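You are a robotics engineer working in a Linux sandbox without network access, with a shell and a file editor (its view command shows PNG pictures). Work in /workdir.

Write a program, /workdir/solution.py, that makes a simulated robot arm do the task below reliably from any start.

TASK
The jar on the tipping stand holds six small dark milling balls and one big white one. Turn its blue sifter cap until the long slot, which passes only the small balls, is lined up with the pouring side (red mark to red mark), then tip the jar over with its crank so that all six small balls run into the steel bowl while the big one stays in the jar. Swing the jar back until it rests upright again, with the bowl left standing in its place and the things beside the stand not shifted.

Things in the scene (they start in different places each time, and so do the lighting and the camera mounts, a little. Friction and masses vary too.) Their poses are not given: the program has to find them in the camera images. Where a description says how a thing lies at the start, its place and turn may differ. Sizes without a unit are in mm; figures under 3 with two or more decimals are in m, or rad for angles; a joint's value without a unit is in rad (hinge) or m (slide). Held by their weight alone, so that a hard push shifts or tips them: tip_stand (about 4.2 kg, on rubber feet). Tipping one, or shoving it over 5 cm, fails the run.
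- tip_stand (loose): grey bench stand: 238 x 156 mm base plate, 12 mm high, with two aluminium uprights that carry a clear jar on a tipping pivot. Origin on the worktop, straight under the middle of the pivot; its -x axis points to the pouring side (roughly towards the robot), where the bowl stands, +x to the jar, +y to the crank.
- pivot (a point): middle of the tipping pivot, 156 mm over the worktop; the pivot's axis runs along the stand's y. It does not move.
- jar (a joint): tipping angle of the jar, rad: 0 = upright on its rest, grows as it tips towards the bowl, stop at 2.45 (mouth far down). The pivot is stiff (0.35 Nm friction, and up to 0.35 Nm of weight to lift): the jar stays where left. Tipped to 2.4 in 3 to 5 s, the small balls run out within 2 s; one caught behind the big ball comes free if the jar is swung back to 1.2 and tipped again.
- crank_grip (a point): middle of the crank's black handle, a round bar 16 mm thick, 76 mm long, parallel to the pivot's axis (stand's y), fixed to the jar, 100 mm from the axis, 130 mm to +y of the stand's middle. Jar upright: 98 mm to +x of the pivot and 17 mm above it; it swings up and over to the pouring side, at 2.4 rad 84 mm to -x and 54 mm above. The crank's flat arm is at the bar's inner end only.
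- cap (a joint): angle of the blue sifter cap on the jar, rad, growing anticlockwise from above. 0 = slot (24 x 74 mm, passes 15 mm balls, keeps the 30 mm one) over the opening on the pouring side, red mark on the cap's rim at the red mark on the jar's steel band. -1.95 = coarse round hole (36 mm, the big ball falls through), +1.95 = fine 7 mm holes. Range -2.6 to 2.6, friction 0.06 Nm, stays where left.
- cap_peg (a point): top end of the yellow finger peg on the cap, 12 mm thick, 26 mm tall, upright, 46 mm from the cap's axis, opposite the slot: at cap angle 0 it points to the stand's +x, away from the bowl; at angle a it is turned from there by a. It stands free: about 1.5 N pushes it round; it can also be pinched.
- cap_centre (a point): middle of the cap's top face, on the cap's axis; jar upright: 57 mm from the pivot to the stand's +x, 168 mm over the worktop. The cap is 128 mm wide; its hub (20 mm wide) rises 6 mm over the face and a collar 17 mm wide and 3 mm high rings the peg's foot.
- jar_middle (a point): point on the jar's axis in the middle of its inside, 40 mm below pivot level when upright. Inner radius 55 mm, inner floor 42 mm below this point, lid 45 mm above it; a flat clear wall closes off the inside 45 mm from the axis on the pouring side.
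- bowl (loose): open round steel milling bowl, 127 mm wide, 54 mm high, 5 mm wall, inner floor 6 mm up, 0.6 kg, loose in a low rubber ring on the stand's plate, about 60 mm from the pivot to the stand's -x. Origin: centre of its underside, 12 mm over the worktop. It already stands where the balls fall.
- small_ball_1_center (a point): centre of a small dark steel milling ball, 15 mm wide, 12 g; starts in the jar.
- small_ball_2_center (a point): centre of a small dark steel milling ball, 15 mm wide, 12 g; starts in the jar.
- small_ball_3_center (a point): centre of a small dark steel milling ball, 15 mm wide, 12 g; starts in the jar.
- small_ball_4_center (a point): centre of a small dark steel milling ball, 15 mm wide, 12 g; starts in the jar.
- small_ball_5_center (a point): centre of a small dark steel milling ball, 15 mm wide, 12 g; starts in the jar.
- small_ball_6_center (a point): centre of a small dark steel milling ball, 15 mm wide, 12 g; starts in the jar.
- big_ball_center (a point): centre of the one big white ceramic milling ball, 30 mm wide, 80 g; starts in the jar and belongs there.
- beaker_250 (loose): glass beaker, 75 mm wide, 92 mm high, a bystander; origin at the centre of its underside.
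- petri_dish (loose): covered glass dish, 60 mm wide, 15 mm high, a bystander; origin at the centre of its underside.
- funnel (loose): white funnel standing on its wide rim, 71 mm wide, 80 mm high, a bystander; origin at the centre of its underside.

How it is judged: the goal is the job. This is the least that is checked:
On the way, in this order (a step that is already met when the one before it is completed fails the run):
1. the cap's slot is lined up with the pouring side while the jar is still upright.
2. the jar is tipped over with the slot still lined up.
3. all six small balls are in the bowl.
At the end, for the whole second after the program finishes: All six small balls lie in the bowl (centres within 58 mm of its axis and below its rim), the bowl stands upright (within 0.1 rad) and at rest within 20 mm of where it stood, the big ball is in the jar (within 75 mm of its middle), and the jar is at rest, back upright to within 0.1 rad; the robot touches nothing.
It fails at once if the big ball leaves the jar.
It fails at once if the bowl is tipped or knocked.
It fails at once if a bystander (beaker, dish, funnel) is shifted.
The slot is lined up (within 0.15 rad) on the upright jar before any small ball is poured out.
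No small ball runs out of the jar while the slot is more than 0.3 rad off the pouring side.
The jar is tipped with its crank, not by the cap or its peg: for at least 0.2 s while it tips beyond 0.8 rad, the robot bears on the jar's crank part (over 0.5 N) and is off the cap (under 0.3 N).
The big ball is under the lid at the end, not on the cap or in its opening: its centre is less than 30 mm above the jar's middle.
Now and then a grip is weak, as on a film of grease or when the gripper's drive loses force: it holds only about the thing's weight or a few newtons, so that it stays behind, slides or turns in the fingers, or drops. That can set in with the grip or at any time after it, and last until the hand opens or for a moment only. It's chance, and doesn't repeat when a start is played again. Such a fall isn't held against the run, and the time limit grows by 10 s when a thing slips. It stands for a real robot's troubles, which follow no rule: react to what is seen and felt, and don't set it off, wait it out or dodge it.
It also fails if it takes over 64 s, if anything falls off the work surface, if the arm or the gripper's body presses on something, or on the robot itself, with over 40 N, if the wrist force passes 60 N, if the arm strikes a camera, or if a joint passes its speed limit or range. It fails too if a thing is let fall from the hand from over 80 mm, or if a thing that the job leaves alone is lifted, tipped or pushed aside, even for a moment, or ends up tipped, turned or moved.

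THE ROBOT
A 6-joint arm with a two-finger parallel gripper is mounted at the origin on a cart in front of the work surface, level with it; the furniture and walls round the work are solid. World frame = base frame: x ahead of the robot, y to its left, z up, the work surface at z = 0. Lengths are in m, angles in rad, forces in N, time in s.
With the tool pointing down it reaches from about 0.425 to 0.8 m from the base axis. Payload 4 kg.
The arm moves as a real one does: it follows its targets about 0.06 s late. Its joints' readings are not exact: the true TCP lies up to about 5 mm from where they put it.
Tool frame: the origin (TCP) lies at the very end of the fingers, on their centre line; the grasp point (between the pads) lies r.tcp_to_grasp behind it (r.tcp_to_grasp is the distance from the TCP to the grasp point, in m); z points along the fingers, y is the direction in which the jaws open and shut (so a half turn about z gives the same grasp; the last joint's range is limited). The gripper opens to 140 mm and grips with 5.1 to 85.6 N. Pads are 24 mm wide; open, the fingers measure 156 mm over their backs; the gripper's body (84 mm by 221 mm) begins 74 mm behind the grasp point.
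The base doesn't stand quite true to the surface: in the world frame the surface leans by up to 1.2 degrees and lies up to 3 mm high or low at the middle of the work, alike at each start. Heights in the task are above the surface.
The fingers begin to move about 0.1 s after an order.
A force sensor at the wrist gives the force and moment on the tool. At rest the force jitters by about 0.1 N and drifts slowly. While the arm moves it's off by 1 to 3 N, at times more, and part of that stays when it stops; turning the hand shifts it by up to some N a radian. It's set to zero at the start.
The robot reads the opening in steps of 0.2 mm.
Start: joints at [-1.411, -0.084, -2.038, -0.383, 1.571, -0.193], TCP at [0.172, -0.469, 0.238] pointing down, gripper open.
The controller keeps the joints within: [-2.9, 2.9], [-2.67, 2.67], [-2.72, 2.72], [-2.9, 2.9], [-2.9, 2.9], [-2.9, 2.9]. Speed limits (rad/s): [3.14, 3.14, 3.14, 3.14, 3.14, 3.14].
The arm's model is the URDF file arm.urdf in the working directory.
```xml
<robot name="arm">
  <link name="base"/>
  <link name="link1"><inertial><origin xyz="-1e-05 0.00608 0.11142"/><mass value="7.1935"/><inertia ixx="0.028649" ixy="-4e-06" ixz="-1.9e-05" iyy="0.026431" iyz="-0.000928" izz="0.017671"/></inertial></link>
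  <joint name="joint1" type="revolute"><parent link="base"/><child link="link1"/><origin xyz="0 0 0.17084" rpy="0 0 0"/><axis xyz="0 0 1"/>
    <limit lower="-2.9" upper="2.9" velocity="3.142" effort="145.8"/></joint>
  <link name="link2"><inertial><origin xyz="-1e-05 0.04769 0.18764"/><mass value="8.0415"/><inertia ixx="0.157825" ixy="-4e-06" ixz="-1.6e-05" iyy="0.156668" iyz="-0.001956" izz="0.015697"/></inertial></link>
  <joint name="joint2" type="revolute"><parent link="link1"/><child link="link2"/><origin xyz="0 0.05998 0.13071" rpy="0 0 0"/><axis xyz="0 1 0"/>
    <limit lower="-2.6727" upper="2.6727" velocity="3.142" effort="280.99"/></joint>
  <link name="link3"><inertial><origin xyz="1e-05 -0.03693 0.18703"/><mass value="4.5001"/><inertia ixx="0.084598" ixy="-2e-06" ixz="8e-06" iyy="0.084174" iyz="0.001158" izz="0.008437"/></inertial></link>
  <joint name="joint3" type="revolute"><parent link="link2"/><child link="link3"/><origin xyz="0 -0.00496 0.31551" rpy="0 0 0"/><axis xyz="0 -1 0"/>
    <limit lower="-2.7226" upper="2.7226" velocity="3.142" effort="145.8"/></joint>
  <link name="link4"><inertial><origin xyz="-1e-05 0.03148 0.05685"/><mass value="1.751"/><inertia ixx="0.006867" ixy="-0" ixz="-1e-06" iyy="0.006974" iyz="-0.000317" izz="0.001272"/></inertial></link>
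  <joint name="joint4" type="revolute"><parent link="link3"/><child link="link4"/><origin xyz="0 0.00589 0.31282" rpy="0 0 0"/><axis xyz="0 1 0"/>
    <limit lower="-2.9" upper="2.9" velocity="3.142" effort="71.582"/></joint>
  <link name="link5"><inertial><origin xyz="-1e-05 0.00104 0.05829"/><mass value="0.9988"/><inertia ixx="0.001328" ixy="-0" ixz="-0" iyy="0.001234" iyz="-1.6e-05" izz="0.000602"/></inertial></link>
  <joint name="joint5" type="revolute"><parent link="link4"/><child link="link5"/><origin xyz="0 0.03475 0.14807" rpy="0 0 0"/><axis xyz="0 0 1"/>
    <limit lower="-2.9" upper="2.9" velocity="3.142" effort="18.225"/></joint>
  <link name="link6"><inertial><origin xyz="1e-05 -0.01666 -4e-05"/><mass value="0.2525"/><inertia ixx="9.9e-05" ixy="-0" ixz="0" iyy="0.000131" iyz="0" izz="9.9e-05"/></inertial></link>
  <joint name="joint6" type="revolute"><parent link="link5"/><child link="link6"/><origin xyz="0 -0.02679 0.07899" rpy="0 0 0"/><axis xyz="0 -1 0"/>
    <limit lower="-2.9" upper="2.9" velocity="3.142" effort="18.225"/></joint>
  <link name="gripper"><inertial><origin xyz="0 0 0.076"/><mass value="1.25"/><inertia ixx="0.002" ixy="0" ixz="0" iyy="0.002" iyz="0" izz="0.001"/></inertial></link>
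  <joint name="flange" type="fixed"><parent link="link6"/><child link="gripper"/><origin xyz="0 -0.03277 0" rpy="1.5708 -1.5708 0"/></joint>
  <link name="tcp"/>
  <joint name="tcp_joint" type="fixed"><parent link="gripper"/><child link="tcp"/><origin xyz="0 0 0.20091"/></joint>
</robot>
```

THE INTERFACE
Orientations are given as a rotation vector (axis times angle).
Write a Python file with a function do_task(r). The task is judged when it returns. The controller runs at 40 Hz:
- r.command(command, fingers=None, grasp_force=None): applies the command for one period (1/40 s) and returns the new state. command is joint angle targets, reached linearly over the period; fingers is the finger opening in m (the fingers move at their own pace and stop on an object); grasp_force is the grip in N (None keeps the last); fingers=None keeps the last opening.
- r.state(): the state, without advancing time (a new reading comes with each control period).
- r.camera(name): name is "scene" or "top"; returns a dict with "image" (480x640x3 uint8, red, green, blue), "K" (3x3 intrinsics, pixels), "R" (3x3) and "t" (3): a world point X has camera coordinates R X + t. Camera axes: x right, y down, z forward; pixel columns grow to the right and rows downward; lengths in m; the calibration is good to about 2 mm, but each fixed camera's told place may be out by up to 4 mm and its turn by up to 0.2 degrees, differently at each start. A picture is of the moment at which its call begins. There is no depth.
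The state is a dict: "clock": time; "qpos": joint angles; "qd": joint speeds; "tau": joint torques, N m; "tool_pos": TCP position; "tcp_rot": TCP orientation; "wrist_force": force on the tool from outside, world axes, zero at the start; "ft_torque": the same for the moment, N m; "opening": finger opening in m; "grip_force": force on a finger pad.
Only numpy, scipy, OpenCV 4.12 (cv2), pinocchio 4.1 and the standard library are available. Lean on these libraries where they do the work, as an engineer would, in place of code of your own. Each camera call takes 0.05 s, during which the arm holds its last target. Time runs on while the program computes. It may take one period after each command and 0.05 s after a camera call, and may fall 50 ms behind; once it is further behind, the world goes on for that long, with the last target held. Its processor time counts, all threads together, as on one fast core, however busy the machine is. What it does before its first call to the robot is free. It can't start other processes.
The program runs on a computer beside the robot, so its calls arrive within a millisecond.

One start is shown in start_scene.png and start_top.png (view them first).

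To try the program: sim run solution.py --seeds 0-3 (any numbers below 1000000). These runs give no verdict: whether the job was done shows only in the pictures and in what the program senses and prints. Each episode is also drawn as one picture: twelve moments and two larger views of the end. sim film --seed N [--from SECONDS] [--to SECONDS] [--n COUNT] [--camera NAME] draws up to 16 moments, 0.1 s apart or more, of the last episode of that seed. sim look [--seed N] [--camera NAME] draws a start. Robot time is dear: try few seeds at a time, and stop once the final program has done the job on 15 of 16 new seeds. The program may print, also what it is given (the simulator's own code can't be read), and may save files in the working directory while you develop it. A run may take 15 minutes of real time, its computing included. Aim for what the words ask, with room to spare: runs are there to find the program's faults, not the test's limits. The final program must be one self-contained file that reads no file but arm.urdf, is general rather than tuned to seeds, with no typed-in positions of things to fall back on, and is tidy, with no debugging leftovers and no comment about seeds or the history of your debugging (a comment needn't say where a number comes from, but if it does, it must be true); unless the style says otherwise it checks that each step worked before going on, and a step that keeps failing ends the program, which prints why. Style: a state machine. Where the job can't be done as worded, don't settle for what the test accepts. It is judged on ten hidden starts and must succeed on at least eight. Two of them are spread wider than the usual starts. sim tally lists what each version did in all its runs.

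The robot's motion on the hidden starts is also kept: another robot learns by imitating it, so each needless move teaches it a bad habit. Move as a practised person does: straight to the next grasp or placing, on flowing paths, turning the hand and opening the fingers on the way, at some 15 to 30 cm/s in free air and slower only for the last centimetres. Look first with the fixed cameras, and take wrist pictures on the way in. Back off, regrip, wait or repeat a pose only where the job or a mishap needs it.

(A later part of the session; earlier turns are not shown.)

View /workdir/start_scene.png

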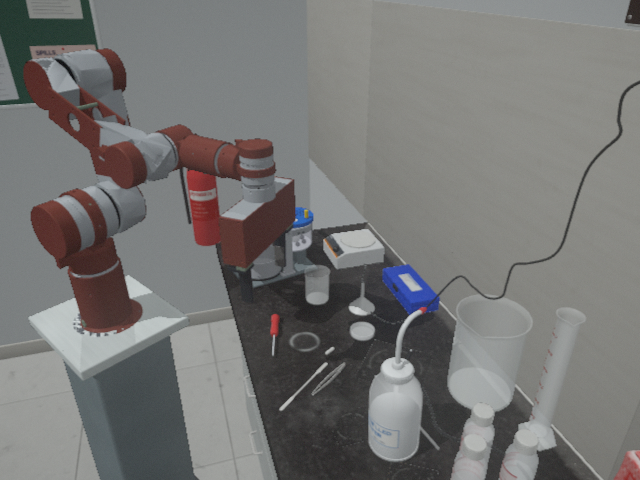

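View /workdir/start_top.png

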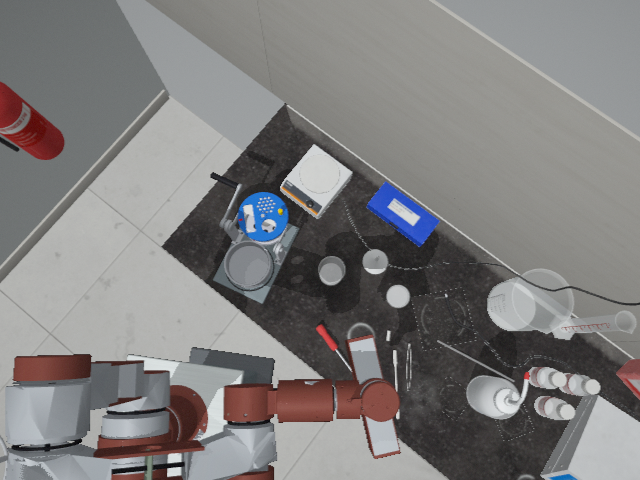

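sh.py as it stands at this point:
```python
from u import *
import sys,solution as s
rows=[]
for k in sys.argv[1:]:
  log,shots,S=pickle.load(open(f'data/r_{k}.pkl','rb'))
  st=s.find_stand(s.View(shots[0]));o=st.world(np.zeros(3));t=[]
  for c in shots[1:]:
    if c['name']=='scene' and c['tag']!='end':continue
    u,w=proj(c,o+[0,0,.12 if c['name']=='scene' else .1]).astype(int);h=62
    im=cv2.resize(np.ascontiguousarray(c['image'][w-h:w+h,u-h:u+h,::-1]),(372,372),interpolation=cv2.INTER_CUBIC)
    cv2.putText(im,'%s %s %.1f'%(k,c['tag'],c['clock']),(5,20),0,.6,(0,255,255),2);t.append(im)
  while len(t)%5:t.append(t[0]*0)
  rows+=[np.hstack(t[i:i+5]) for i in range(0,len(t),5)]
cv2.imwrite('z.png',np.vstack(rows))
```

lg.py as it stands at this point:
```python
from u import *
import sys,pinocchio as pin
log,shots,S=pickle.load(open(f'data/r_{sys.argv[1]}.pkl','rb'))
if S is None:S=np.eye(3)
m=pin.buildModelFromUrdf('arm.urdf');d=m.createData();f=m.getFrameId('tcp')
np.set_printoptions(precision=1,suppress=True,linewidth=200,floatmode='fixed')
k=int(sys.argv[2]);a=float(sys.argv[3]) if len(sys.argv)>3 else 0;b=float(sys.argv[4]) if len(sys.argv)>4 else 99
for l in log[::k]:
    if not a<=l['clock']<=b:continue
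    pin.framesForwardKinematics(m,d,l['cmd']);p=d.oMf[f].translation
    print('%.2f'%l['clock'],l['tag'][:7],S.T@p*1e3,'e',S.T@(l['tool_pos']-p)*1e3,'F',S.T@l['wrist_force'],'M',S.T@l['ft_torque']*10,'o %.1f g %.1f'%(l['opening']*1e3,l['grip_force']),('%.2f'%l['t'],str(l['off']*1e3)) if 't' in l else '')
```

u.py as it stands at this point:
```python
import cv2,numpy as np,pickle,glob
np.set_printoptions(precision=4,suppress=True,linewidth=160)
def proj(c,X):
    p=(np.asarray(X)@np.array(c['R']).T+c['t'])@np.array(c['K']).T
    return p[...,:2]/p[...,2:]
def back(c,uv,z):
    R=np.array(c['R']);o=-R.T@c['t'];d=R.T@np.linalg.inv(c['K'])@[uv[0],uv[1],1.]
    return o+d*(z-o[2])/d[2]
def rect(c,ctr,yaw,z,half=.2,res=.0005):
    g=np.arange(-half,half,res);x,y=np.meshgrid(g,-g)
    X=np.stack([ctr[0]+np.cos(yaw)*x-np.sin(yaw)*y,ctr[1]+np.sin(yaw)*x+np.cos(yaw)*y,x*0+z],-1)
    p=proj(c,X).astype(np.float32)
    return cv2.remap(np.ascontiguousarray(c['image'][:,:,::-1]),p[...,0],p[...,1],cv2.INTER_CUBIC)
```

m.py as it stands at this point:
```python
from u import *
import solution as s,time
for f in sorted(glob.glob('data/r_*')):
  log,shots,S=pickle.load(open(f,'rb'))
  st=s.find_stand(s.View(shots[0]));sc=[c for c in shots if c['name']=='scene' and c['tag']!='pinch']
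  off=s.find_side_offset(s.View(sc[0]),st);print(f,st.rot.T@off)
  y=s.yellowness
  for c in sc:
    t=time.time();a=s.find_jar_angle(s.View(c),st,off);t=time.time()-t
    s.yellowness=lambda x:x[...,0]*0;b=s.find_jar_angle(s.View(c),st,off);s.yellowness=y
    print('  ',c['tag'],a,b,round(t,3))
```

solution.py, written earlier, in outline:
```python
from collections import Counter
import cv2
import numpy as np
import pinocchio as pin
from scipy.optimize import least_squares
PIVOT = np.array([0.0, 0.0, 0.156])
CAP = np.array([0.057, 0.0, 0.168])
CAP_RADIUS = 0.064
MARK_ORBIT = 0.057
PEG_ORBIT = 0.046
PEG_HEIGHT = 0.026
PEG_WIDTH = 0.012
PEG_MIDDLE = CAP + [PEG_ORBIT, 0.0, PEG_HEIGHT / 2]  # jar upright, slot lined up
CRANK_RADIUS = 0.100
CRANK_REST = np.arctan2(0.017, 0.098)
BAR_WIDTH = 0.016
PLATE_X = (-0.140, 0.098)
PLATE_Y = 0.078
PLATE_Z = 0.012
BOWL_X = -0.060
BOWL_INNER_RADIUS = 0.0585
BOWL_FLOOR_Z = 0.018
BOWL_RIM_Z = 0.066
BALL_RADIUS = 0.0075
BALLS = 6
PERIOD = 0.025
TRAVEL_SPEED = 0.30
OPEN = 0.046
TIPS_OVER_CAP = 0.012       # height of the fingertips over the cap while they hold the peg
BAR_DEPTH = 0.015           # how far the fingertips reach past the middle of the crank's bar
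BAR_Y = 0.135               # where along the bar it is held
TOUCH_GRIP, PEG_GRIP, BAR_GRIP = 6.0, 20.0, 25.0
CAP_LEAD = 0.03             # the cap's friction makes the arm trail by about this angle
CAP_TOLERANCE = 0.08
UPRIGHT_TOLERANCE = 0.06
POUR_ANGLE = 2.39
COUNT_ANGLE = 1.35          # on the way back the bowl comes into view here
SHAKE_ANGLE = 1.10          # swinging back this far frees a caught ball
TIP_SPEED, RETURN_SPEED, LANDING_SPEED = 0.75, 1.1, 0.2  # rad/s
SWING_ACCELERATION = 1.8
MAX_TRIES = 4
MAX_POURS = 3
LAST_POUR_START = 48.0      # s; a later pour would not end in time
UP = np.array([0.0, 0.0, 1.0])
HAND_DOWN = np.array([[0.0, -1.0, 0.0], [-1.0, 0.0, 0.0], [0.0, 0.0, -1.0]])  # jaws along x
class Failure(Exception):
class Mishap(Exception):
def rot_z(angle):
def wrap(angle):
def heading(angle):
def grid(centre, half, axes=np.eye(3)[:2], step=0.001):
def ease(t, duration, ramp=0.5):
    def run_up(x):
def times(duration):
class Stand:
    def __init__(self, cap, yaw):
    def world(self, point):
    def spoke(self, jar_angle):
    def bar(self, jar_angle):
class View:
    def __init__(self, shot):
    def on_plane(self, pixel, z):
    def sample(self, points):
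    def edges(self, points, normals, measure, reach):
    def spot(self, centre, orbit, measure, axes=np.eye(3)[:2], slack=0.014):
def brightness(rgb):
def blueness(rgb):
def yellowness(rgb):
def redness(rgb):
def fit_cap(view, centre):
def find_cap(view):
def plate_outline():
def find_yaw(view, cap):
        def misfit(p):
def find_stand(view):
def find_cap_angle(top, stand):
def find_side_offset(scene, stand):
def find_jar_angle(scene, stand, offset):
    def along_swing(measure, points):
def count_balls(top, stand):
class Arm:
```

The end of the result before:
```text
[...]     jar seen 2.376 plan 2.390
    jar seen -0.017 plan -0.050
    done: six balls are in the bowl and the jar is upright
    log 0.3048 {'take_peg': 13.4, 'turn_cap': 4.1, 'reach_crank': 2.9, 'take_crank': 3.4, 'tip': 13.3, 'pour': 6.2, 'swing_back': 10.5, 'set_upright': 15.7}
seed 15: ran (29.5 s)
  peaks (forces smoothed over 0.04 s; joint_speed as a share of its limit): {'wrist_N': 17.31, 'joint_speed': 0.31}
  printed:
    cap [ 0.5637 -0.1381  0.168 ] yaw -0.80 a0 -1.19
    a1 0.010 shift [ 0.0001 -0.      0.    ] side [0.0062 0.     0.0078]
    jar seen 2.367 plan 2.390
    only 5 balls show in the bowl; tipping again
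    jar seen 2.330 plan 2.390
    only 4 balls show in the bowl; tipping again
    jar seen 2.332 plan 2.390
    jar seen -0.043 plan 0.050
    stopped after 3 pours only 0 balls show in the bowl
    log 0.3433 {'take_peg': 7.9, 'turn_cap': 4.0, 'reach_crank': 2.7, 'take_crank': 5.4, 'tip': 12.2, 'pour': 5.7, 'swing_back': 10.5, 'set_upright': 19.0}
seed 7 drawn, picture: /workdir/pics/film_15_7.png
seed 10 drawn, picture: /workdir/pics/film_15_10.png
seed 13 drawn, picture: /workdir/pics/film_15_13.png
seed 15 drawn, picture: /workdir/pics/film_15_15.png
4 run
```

```bash
cd /workdir; python3 sh.py 0.3393 0.3433; python3 lg.py 0.3393 1 25.8 27.5 | cut -c1-170
```

View /workdir/z.png

```text
25.80 set_upr [388.1 515.0 237.4] e [-6.0  0.6  2.0] F [-3.7  2.7  1.5] M [ 6.4  8.3 -0.7] o 15.4 g 25.0 ('1.15', '[ 4.3 -0.7 -0.5]')
25.82 set_upr [390.7 515.1 236.7] e [-5.9  0.5  2.0] F [-3.8  1.6  1.0] M [ 4.6  8.8 -0.6] o 15.4 g 25.0 ('1.12', '[ 4.3 -0.6 -0.5]')
25.85 set_upr [393.4 515.1 235.9] e [-5.9  0.5  1.9] F [-4.0  1.4  1.1] M [ 3.7  8.8 -0.6] o 15.4 g 25.0 ('1.09', '[ 4.3 -0.6 -0.5]')
25.88 set_upr [396.0 515.1 235.0] e [-5.7  0.4  1.9] F [-4.2  2.2  0.5] M [ 4.3  8.6 -0.5] o 15.4 g 25.0 ('1.07', '[ 4.3 -0.6 -0.5]')
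25.90 set_upr [398.5 515.2 234.1] e [-5.6  0.3  1.8] F [-3.4  2.5  0.6] M [ 5.9  8.3 -0.5] o 15.4 g 25.0 ('1.04', '[ 4.3 -0.5 -0.4]')
25.93 set_upr [401.1 515.2 233.1] e [-5.6  0.2  1.8] F [-3.7  3.1  0.9] M [ 7.3  8.1 -0.5] o 15.4 g 25.0 ('1.01', '[ 4.3 -0.5 -0.4]')
25.95 set_upr [403.6 515.3 232.1] e [-5.6 -0.0  1.7] F [-3.7  2.2  0.8] M [ 6.6  8.4 -0.6] o 15.4 g 25.0 ('0.98', '[ 4.3 -0.4 -0.4]')
25.98 set_upr [406.1 515.4 230.9] e [-5.6 -0.1  1.7] F [-3.8  2.4  0.5] M [ 5.6  8.7 -0.6] o 15.4 g 25.0 ('0.96', '[ 4.3 -0.3 -0.4]')
26.00 set_upr [408.6 515.4 229.7] e [-5.5 -0.2  1.8] F [-3.5  2.1  0.3] M [ 4.5  8.7 -0.7] o 15.4 g 25.0 ('0.93', '[ 4.3 -0.3 -0.4]')
26.02 set_upr [411.0 515.5 228.4] e [-5.3 -0.3  1.8] F [-3.6  2.4  0.3] M [ 4.8  8.1 -0.7] o 15.4 g 25.0 ('0.90', '[ 4.3 -0.2 -0.4]')
26.05 set_upr [413.4 515.5 227.1] e [-5.1 -0.3  2.0] F [-3.7  2.2  1.2] M [ 4.8  8.3 -0.7] o 15.4 g 25.0 ('0.87', '[ 4.3 -0.1 -0.4]')
26.07 set_upr [415.8 515.6 225.7] e [-4.9 -0.4  2.2] F [-3.1  1.3  0.7] M [ 4.5  8.3 -0.7] o 15.4 g 25.0 ('0.85', '[ 4.3 -0.1 -0.4]')
26.10 set_upr [418.1 515.6 224.2] e [-4.8 -0.4  2.3] F [-2.0  1.4  1.5] M [ 4.3  8.2 -0.6] o 15.4 g 25.0 ('0.82', '[ 4.3 -0.1 -0.4]')
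26.12 set_upr [420.4 515.6 222.7] e [-4.7 -0.4  2.5] F [-2.7  1.3  0.8] M [ 3.8  8.1 -0.6] o 15.4 g 25.0 ('0.79', '[ 4.3 -0.1 -0.4]')
26.15 set_upr [422.6 515.6 221.1] e [-4.5 -0.4  2.6] F [-2.8  1.3  1.4] M [ 3.6  8.4 -0.7] o 15.4 g 25.0 ('0.76', '[ 4.3 -0.1 -0.4]')
26.18 set_upr [424.8 515.6 219.4] e [-4.4 -0.4  2.8] F [-2.5  1.0  1.0] M [ 3.5  8.3 -0.6] o 15.4 g 25.0 ('0.74', '[ 4.3 -0.1 -0.4]')
26.20 set_upr [427.0 515.6 217.7] e [-4.3 -0.4  2.9] F [-3.2  1.0  1.2] M [ 3.5  8.4 -0.6] o 15.4 g 25.0 ('0.71', '[ 4.3 -0.1 -0.4]')
26.23 set_upr [429.1 515.6 215.9] e [-4.2 -0.3  3.1] F [-3.1  0.8  0.4] M [ 3.5  8.3 -0.6] o 15.4 g 25.0 ('0.68', '[ 4.3 -0.1 -0.4]')
26.25 set_upr [431.1 515.6 214.1] e [-4.1 -0.3  3.2] F [-3.0  0.7  0.8] M [ 3.3  8.5 -0.6] o 15.4 g 25.0 ('0.65', '[ 4.3 -0.1 -0.4]')
26.27 set_upr [433.1 515.6 212.2] e [-4.0 -0.3  3.3] F [-3.3  0.2  1.0] M [ 3.1  8.6 -0.6] o 15.4 g 25.0 ('0.63', '[ 4.3 -0.1 -0.4]')
26.30 set_upr [435.0 515.6 210.3] e [-3.9 -0.3  3.4] F [-3.7  0.3  1.2] M [ 3.0  8.7 -0.5] o 15.4 g 25.0 ('0.60', '[ 4.3 -0.1 -0.3]')
26.32 set_upr [436.9 515.6 208.3] e [-3.8 -0.3  3.5] F [-4.3  0.7  1.9] M [ 2.9  9.0 -0.6] o 15.4 g 25.0 ('0.57', '[ 4.3 -0.1 -0.3]')
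26.35 set_upr [438.8 515.6 206.2] e [-3.8 -0.3  3.6] F [-3.6  0.9  2.2] M [ 2.7  9.2 -0.5] o 15.4 g 25.0 ('0.54', '[ 4.3 -0.1 -0.3]')
26.38 set_upr [440.5 515.6 204.1] e [-3.7 -0.3  3.7] F [-4.2  0.6  1.8] M [ 2.7  9.3 -0.6] o 15.4 g 25.0 ('0.52', '[ 4.3 -0.1 -0.3]')
26.40 set_upr [442.2 515.6 202.0] e [-3.6 -0.3  3.8] F [-4.4  0.4  1.7] M [ 2.4  9.7 -0.6] o 15.4 g 25.0 ('0.49', '[ 4.3 -0.1 -0.3]')
26.43 set_upr [443.9 515.6 199.8] e [-3.5 -0.3  3.9] F [-4.4  0.5  1.5] M [ 2.1 10.0 -0.6] o 15.4 g 25.0 ('0.46', '[ 4.3 -0.1 -0.3]')
26.45 set_upr [445.5 515.6 197.6] e [-3.4 -0.3  3.8] F [-4.3  0.5  0.9] M [ 2.0 10.4 -0.6] o 15.4 g 25.0 ('0.43', '[ 4.3 -0.1 -0.3]')
26.48 set_upr [446.9 515.6 195.5] e [-3.2 -0.3  3.8] F [-4.7  1.2  0.9] M [ 2.0 10.7 -0.6] o 15.4 g 25.0 ('0.41', '[ 4.3 -0.1 -0.3]')
26.50 set_upr [448.2 515.6 193.4] e [-3.1 -0.3  3.6] F [-3.7  0.8  1.1] M [ 2.1 10.8 -0.6] o 15.4 g 25.0 ('0.38', '[ 4.3 -0.1 -0.3]')
26.52 set_upr [449.5 515.6 191.4] e [-2.9 -0.3  3.4] F [-3.5  1.3  0.4] M [ 2.4 11.1 -0.6] o 15.4 g 25.0 ('0.36', '[ 4.3 -0.1 -0.3]')
26.55 set_upr [450.6 515.6 189.4] e [-2.8 -0.3  3.2] F [-4.0  1.1  0.6] M [ 2.5 11.5 -0.7] o 15.4 g 25.0 ('0.34', '[ 4.3 -0.1 -0.3]')
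26.57 set_upr [451.7 515.6 187.5] e [-2.6 -0.3  3.0] F [-4.5  1.4  0.6] M [ 2.2 11.9 -0.6] o 15.4 g 25.0 ('0.31', '[ 4.3 -0.1 -0.3]')
26.60 set_upr [452.6 515.6 185.6] e [-2.6 -0.3  2.8] F [-4.9  0.3  2.0] M [ 1.6 12.6 -0.7] o 15.4 g 25.0 ('0.29', '[ 4.3 -0.0 -0.3]')
26.62 set_upr [453.5 515.6 183.8] e [-2.5 -0.3  2.6] F [-4.7  0.3  1.8] M [ 1.2 13.1 -0.7] o 15.4 g 25.0 ('0.27', '[ 4.3 -0.0 -0.3]')
26.65 set_upr [454.3 515.6 182.0] e [-2.4 -0.3  2.4] F [-5.3  0.0  2.0] M [ 0.6 14.1 -0.7] o 15.4 g 25.0 ('0.25', '[ 4.3 -0.0 -0.3]')
26.68 set_upr [455.1 515.6 180.3] e [-2.4 -0.3  2.2] F [-5.5 -0.3  1.2] M [ 0.1 14.9 -0.7] o 15.4 g 25.0 ('0.24', '[ 4.3 -0.0 -0.3]')
26.70 set_upr [455.7 515.6 178.7] e [-2.3 -0.3  2.0] F [-6.6 -0.8  1.0] M [-0.3 15.9 -0.6] o 15.4 g 25.0 ('0.22', '[ 4.3 -0.0 -0.3]')
26.73 set_upr [456.3 515.6 177.2] e [-2.2 -0.3  1.8] F [-6.9 -1.0  0.7] M [-1.0 17.1 -0.6] o 15.4 g 25.0 ('0.20', '[ 4.2 -0.0 -0.3]')
26.75 set_upr [456.7 515.6 175.7] e [-2.1 -0.3  1.6] F [-7.6 -1.4  0.8] M [-2.0 18.2 -0.6] o 15.4 g 25.0 ('0.19', '[ 4.1 -0.0 -0.3]')
26.77 set_upr [457.1 515.6 174.2] e [-1.9 -0.2  1.4] F [-8.3 -1.8  0.6] M [-3.0 19.3 -0.6] o 15.4 g 25.0 ('0.17', '[ 3.9 -0.0 -0.4]')
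26.80 set_upr [457.4 515.6 172.9] e [-1.8 -0.2  1.3] F [-8.9 -2.3  0.5] M [-3.4 19.5 -0.5] o 15.4 g 25.0 ('0.16', '[ 3.8 -0.0 -0.4]')
26.82 set_upr [457.6 515.6 171.6] e [-1.6 -0.2  1.2] F [-8.6 -1.8  0.5] M [-3.6 19.4 -0.5] o 15.4 g 25.0 ('0.14', '[ 3.6 -0.1 -0.5]')
26.85 set_upr [457.7 515.6 170.4] e [-1.4 -0.2  1.0] F [-8.5 -1.9  1.3] M [-3.6 19.1 -0.5] o 15.4 g 25.0 ('0.13', '[ 3.4 -0.1 -0.6]')
26.88 set_upr [457.9 515.6 169.3] e [-1.2 -0.2  0.9] F [-7.4 -1.8  1.6] M [-3.4 18.4 -0.6] o 15.4 g 25.0 ('0.12', '[ 3.2 -0.1 -0.6]')
26.90 set_upr [458.0 515.6 168.4] e [-1.1 -0.2  0.8] F [-7.3 -1.9  1.8] M [-3.5 18.3 -0.6] o 15.4 g 25.0 ('0.11', '[ 3.1 -0.1 -0.6]')
26.93 set_upr [458.2 515.6 167.5] e [-1.1 -0.2  0.7] F [-6.9 -1.8  1.3] M [-3.6 18.0 -0.6] o 15.4 g 25.0 ('0.10', '[ 2.9 -0.1 -0.7]')
26.95 set_upr [458.3 515.6 166.7] e [-1.0 -0.2  0.5] F [-7.1 -2.5  1.0] M [-3.9 18.0 -0.4] o 15.4 g 25.0 ('0.09', '[ 2.8 -0.1 -0.7]')
26.98 set_upr [458.3 515.6 165.9] e [-0.9 -0.1  0.4] F [-7.1 -2.7  0.9] M [-4.0 17.8 -0.5] o 15.4 g 25.0 ('0.09', '[ 2.7 -0.1 -0.7]')
27.00 set_upr [458.3 515.5 165.3] e [-0.8 -0.1  0.3] F [-7.1 -2.1  1.2] M [-3.9 17.7 -0.5] o 15.4 g 25.0 ('0.08', '[ 2.6 -0.2 -0.7]')
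27.02 set_upr [458.3 515.5 165.2] e [-0.5  0.1  0.0] F [-11.1  -4.5   8.3] M [-9.6 26.2 -0.6] o 15.4 g 25.0 ('0.08', '[ 2.4 -0.2 -0.7]')
27.05 set_upr [458.1 515.4 164.6] e [-0.4  0.3  0.5] F [-12.2  -5.9   7.1] M [-12.6  28.7  -0.7] o 15.4 g 25.0 ('0.07', '[ 2.2 -0.3 -0.8]')
27.07 set_upr [458.0 515.2 164.1] e [-0.2  0.5  1.0] F [-12.4  -6.7   8.5] M [-14.6  28.6  -0.8] o 15.4 g 25.0 ('0.07', '[ 1.9 -0.5 -0.9]')
27.10 set_upr [457.8 514.9 163.5] e [0.0 0.8 1.5] F [-12.2  -6.7   9.2] M [-14.6  28.1  -1.0] o 15.4 g 25.0 ('0.06', '[ 1.6 -0.8 -0.9]')
27.12 set_upr [457.6 514.7 163.0] e [0.2 1.1 2.0] F [-12.7  -6.7  10.8] M [-14.5  29.8  -1.0] o 15.4 g 25.0 ('0.06', '[ 1.3 -1.0 -1.0]')
27.15 set_upr [457.6 514.7 164.0] e [0.3 1.2 0.9] F [-13.0  -6.4  12.4] M [-13.7  30.4  -0.8] o 15.4 g 25.0 ('0.06', '[ 1.3 -1.0 -1.0]')
27.18 set_upr [457.6 514.7 164.0] e [0.3 1.2 0.8] F [-12.2  -5.4  13.0] M [-11.1  27.3  -0.7] o 15.4 g 25.0 ('0.06', '[ 1.3 -1.0 -1.0]')
27.20 set_upr [457.6 514.7 164.0] e [0.2 1.2 0.9] F [-10.6  -4.6  10.0] M [-9.9 24.2 -0.9] o 15.4 g 25.0 ('0.06', '[ 1.3 -1.0 -1.0]')
27.23 set_upr [457.6 514.7 164.0] e [0.2 1.1 1.0] F [-10.7  -4.6   8.8] M [-10.1  24.4  -0.8] o 15.4 g 25.0 ('0.06', '[ 1.3 -1.0 -1.0]')
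27.25 set_upr [457.6 514.7 164.0] e [0.5 1.0 0.9] F [-3.3  1.6  1.2] M [ 2.0  5.7 -0.1] o 17.0 g 0.8 ('0.06', '[ 1.3 -1.0 -1.0]')
27.27 set_upr [457.6 514.7 164.0] e [1.2 0.2 0.5] F [0.6 0.5 0.1] M [ 0.6 -0.4  0.1] o 20.2 g 0.0 ('0.06', '[ 1.3 -1.0 -1.0]')
27.30 set_upr [457.6 514.7 164.0] e [ 1.6 -0.8 -0.0] F [-0.1 -0.7 -1.1] M [-0.7  0.6  0.0] o 24.5 g 0.0 ('0.06', '[ 1.3 -1.0 -1.0]')
27.32 set_upr [457.6 514.7 164.0] e [ 2.0 -1.4 -0.3] F [-0.1 -1.2 -0.7] M [-0.6  0.3  0.0] o 29.2 g 0.0 ('0.06', '[ 1.3 -1.0 -1.0]')
27.35 set_upr [457.6 514.7 164.1] e [ 2.4 -1.6 -0.3] F [ 0.5 -0.5 -0.5] M [-0.4 -0.4  0.1] o 34.4 g 0.0 ('0.06', '[ 1.3 -1.0 -1.0]')
27.38 set_upr [457.6 514.7 164.4] e [ 2.5 -1.5 -0.3] F [ 0.0 -0.8 -0.6] M [-0.5  0.2  0.0] o 39.0 g 0.0 ('0.06', '[ 1.3 -1.0 -1.0]')
27.40 set_upr [457.6 514.7 164.9] e [ 2.4 -1.2 -0.5] F [ 0.2 -0.2  0.4] M [-0.1 -0.0  0.1] o 41.9 g 0.0 ('0.06', '[ 1.3 -1.0 -1.0]')
27.43 set_upr [457.6 514.7 165.8] e [ 2.1 -0.9 -1.2] F [-0.1  0.1  0.4] M [0.7 0.1 0.1] o 43.5 g 0.0 ('0.06', '[ 1.3 -1.0 -1.0]')
27.45 set_upr [457.6 514.7 167.0] e [ 1.6 -1.0 -2.6] F [-0.5  0.1 -0.2] M [ 0.4  0.5 -0.0] o 44.6 g 0.0 ('0.06', '[ 1.3 -1.0 -1.0]')
27.48 set_upr [457.6 514.7 168.5] e [ 1.1 -1.3 -4.3] F [-0.7 -0.2 -0.8] M [0.3 0.6 0.1] o 45.1 g 0.0 ('0.06', '[ 1.3 -1.0 -1.0]')
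27.50 set_upr [457.6 514.7 170.5] e [ 0.7 -1.8 -6.1] F [-0.9 -0.4 -1.7] M [0.1 0.6 0.0] o 45.5 g 0.0 ('0.06', '[ 1.3 -1.0 -1.0]')
```

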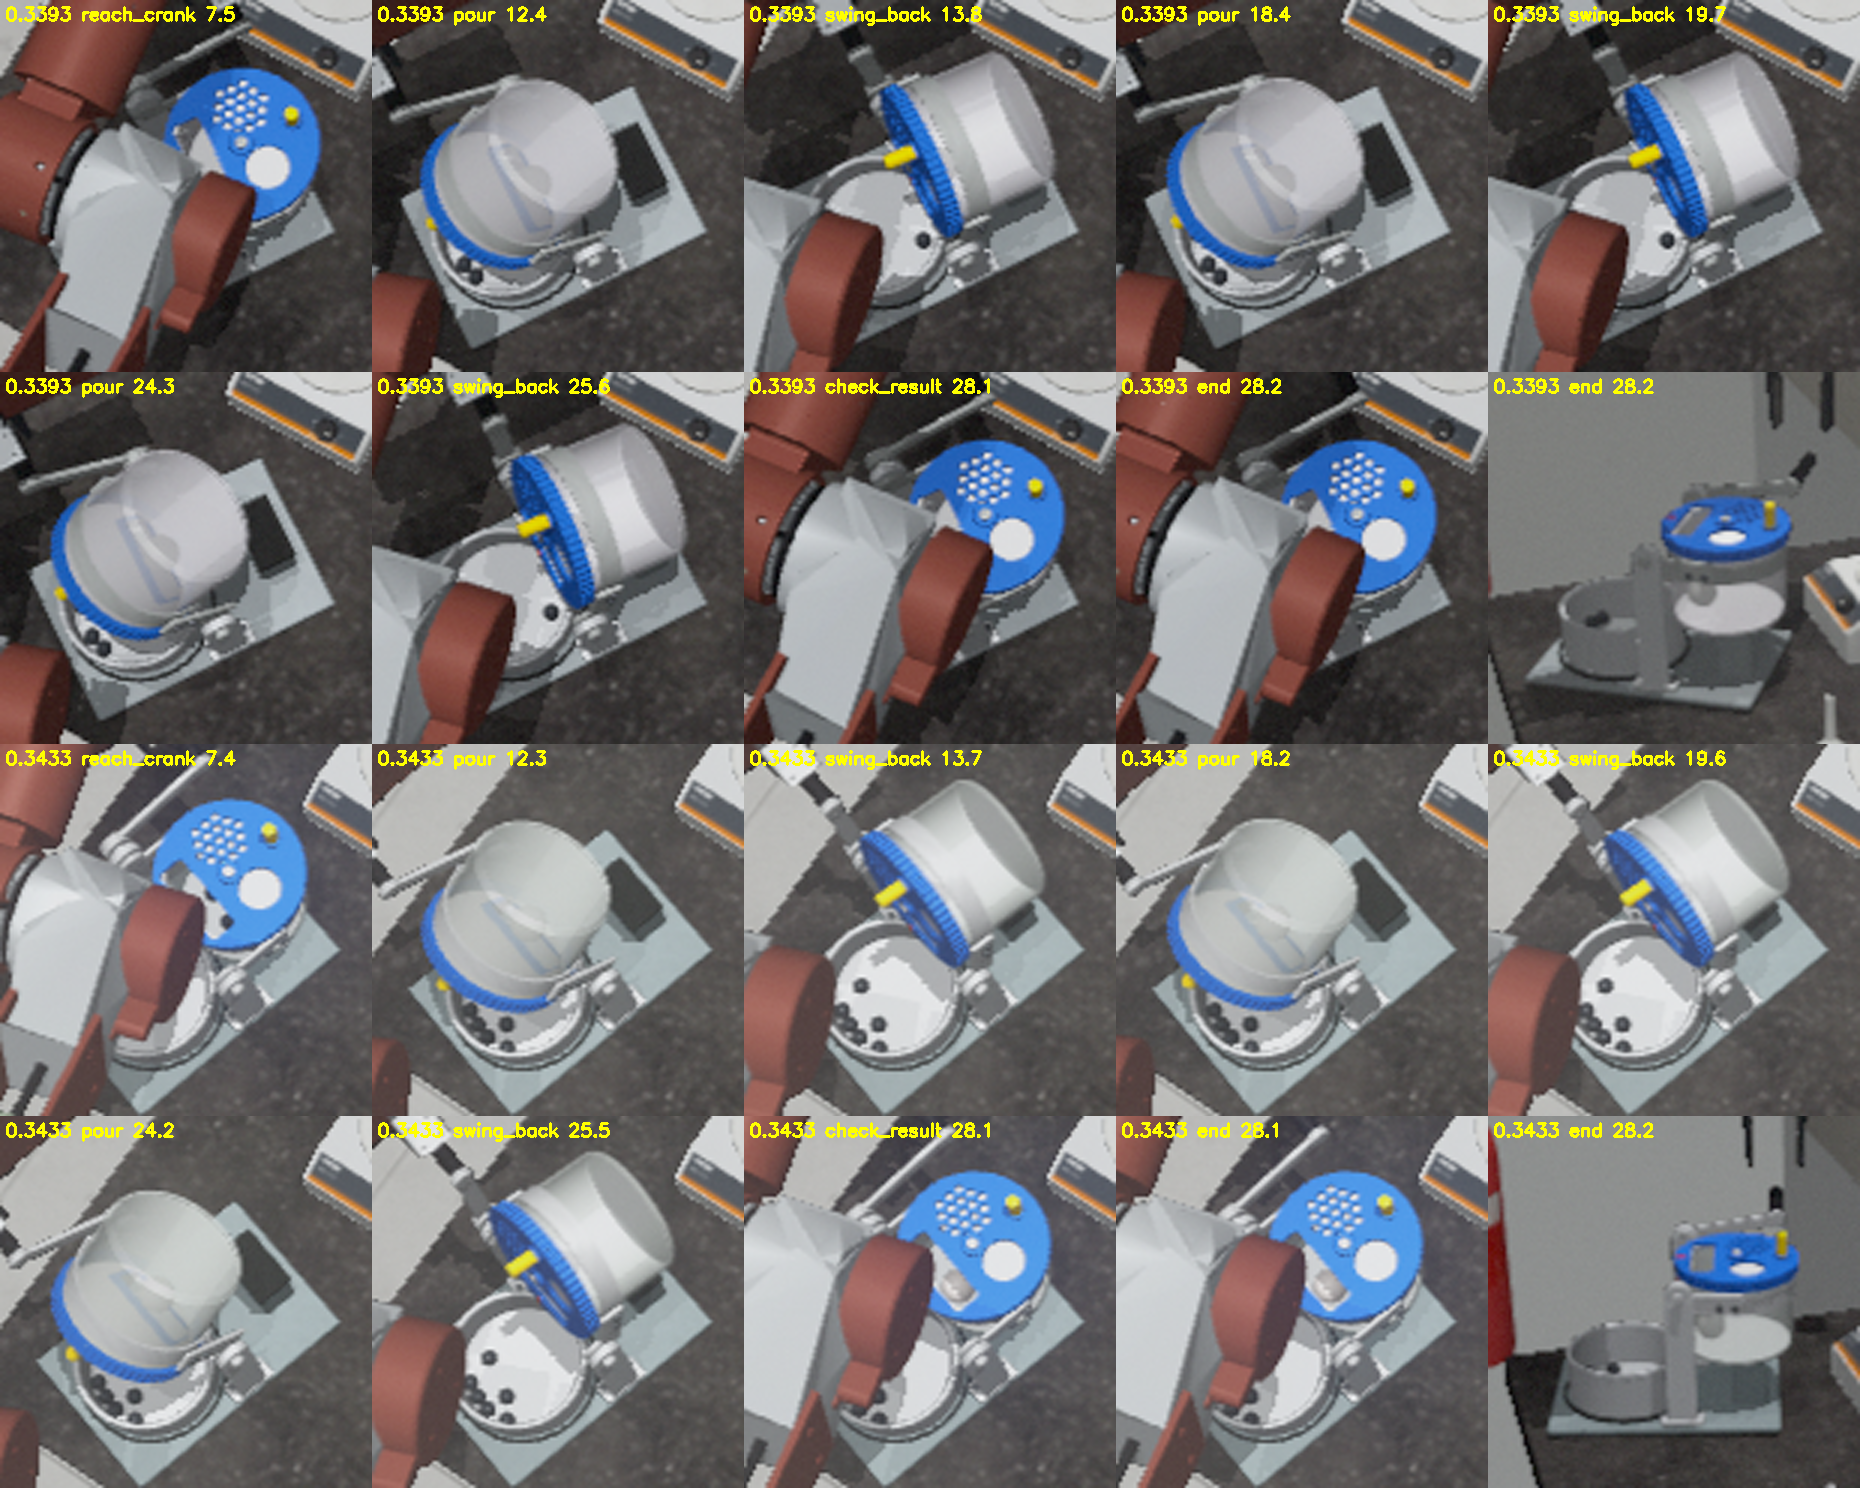

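```bash
cd /workdir; cat > m.py <<'E'
from u import *
import solution as s,pinocchio as pin
m=pin.buildModelFromUrdf('arm.urdf');d=m.createData()
t=[]
for k,tag in(('0.3393','swing_back'),('0.3433','reach_crank'),('0.3066','swing_back')):
  log,shots,S=pickle.load(open(f'data/r_{k}.pkl','rb'))
  c=[c for c in shots if c['tag']==tag][0];l=min(log,key=lambda l:abs(l['clock']-c['clock']+.05))
  pin.forwardKinematics(m,d,l['qpos']);im=cv2.resize(np.ascontiguousarray(c['image'][:,:,::-1]),None,fx=2.5,fy=2.5)
  T=d.oMi[4]
  for y in (0,-.05,-.1,-.125):
    a=np.linspace(0,6.28,40);P=np.array([T.act(np.array([.04*np.cos(x),y,.04*np.sin(x)])) for x in a])
    cv2.polylines(im,[(proj(c,P)*2.5+.75).astype(np.int32)],True,(0,255,0),1)
  t.append(im[250:1100,250:900])
cv2.imwrite('z.png',np.hstack(t))
for f in sorted(glob.glob('data/r_*')):
  log,shots,S=pickle.load(open(f,'rb'));st=s.find_stand(s.View(shots[0]))
  for c in [shots[0]]+[c for c in shots if 'back' in c['tag'] and c['name']=='top'][:1]:
    top=s.View(c);ce=st.world([-.06,0,.0255]);P=s.grid(ce,.06);at=P+(top.eye-P)*(.066-ce[2])/(top.eye[2]-ce[2])
    ins=np.linalg.norm((at-ce)[...,:2],axis=-1)<.0595;g=top.sample(P).mean(-1)
    print(f,c['tag'],np.percentile(g[ins],[.2,1,3,5,7,10,15,25,50,95]).round())
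E
python3 m.py
```

View /workdir/z.png

```text
data/r_0.3048.pkl survey [108. 111. 112. 113. 117. 136. 164. 182. 201. 203.]
data/r_0.3048.pkl swing_back [ 67.  70.  76.  85.  99. 115. 119. 162. 191. 212.]
data/r_0.3066.pkl survey [ 79.  83.  89.  98. 108. 120. 125. 127. 204. 206.]
data/r_0.3066.pkl swing_back [ 34.  37.  47.  58.  68.  82.  93. 124. 206. 208.]
data/r_0.3080.pkl survey [ 99. 100. 101. 102. 106. 112. 123. 187. 201. 203.]
data/r_0.3080.pkl swing_back [ 37.  39.  46.  65.  80. 105. 111. 123. 125. 215.]
data/r_0.3136.pkl survey [ 93.  96. 103. 112. 125. 149. 185. 217. 219. 220.]
data/r_0.3136.pkl swing_back [ 54.  60.  66.  75.  85.  99. 115. 182. 222. 223.]
data/r_0.3204.pkl  [ 94.  95.  96.  99. 102. 111. 125. 127. 194. 195.]
data/r_0.3204.pkl back [ 54.  58.  67.  75.  93. 102. 108. 132. 151. 204.]
data/r_0.3299.pkl survey [114. 121. 124. 127. 134. 138. 148. 186. 201. 202.]
data/r_0.3299.pkl swing_back [ 72.  73.  74.  75.  78.  83.  91. 116. 183. 207.]
data/r_0.3393.pkl survey [ 77.  79.  80.  85. 102. 128. 158. 195. 209. 210.]
data/r_0.3393.pkl swing_back [ 33.  34.  35.  36.  41.  56.  66.  81. 130. 205.]
data/r_0.3433.pkl survey [102. 104. 109. 111. 113. 123. 159. 178. 227. 227.]
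data/r_0.3433.pkl swing_back [ 73.  79.  84.  88.  94. 102. 110. 147. 201. 229.]
```

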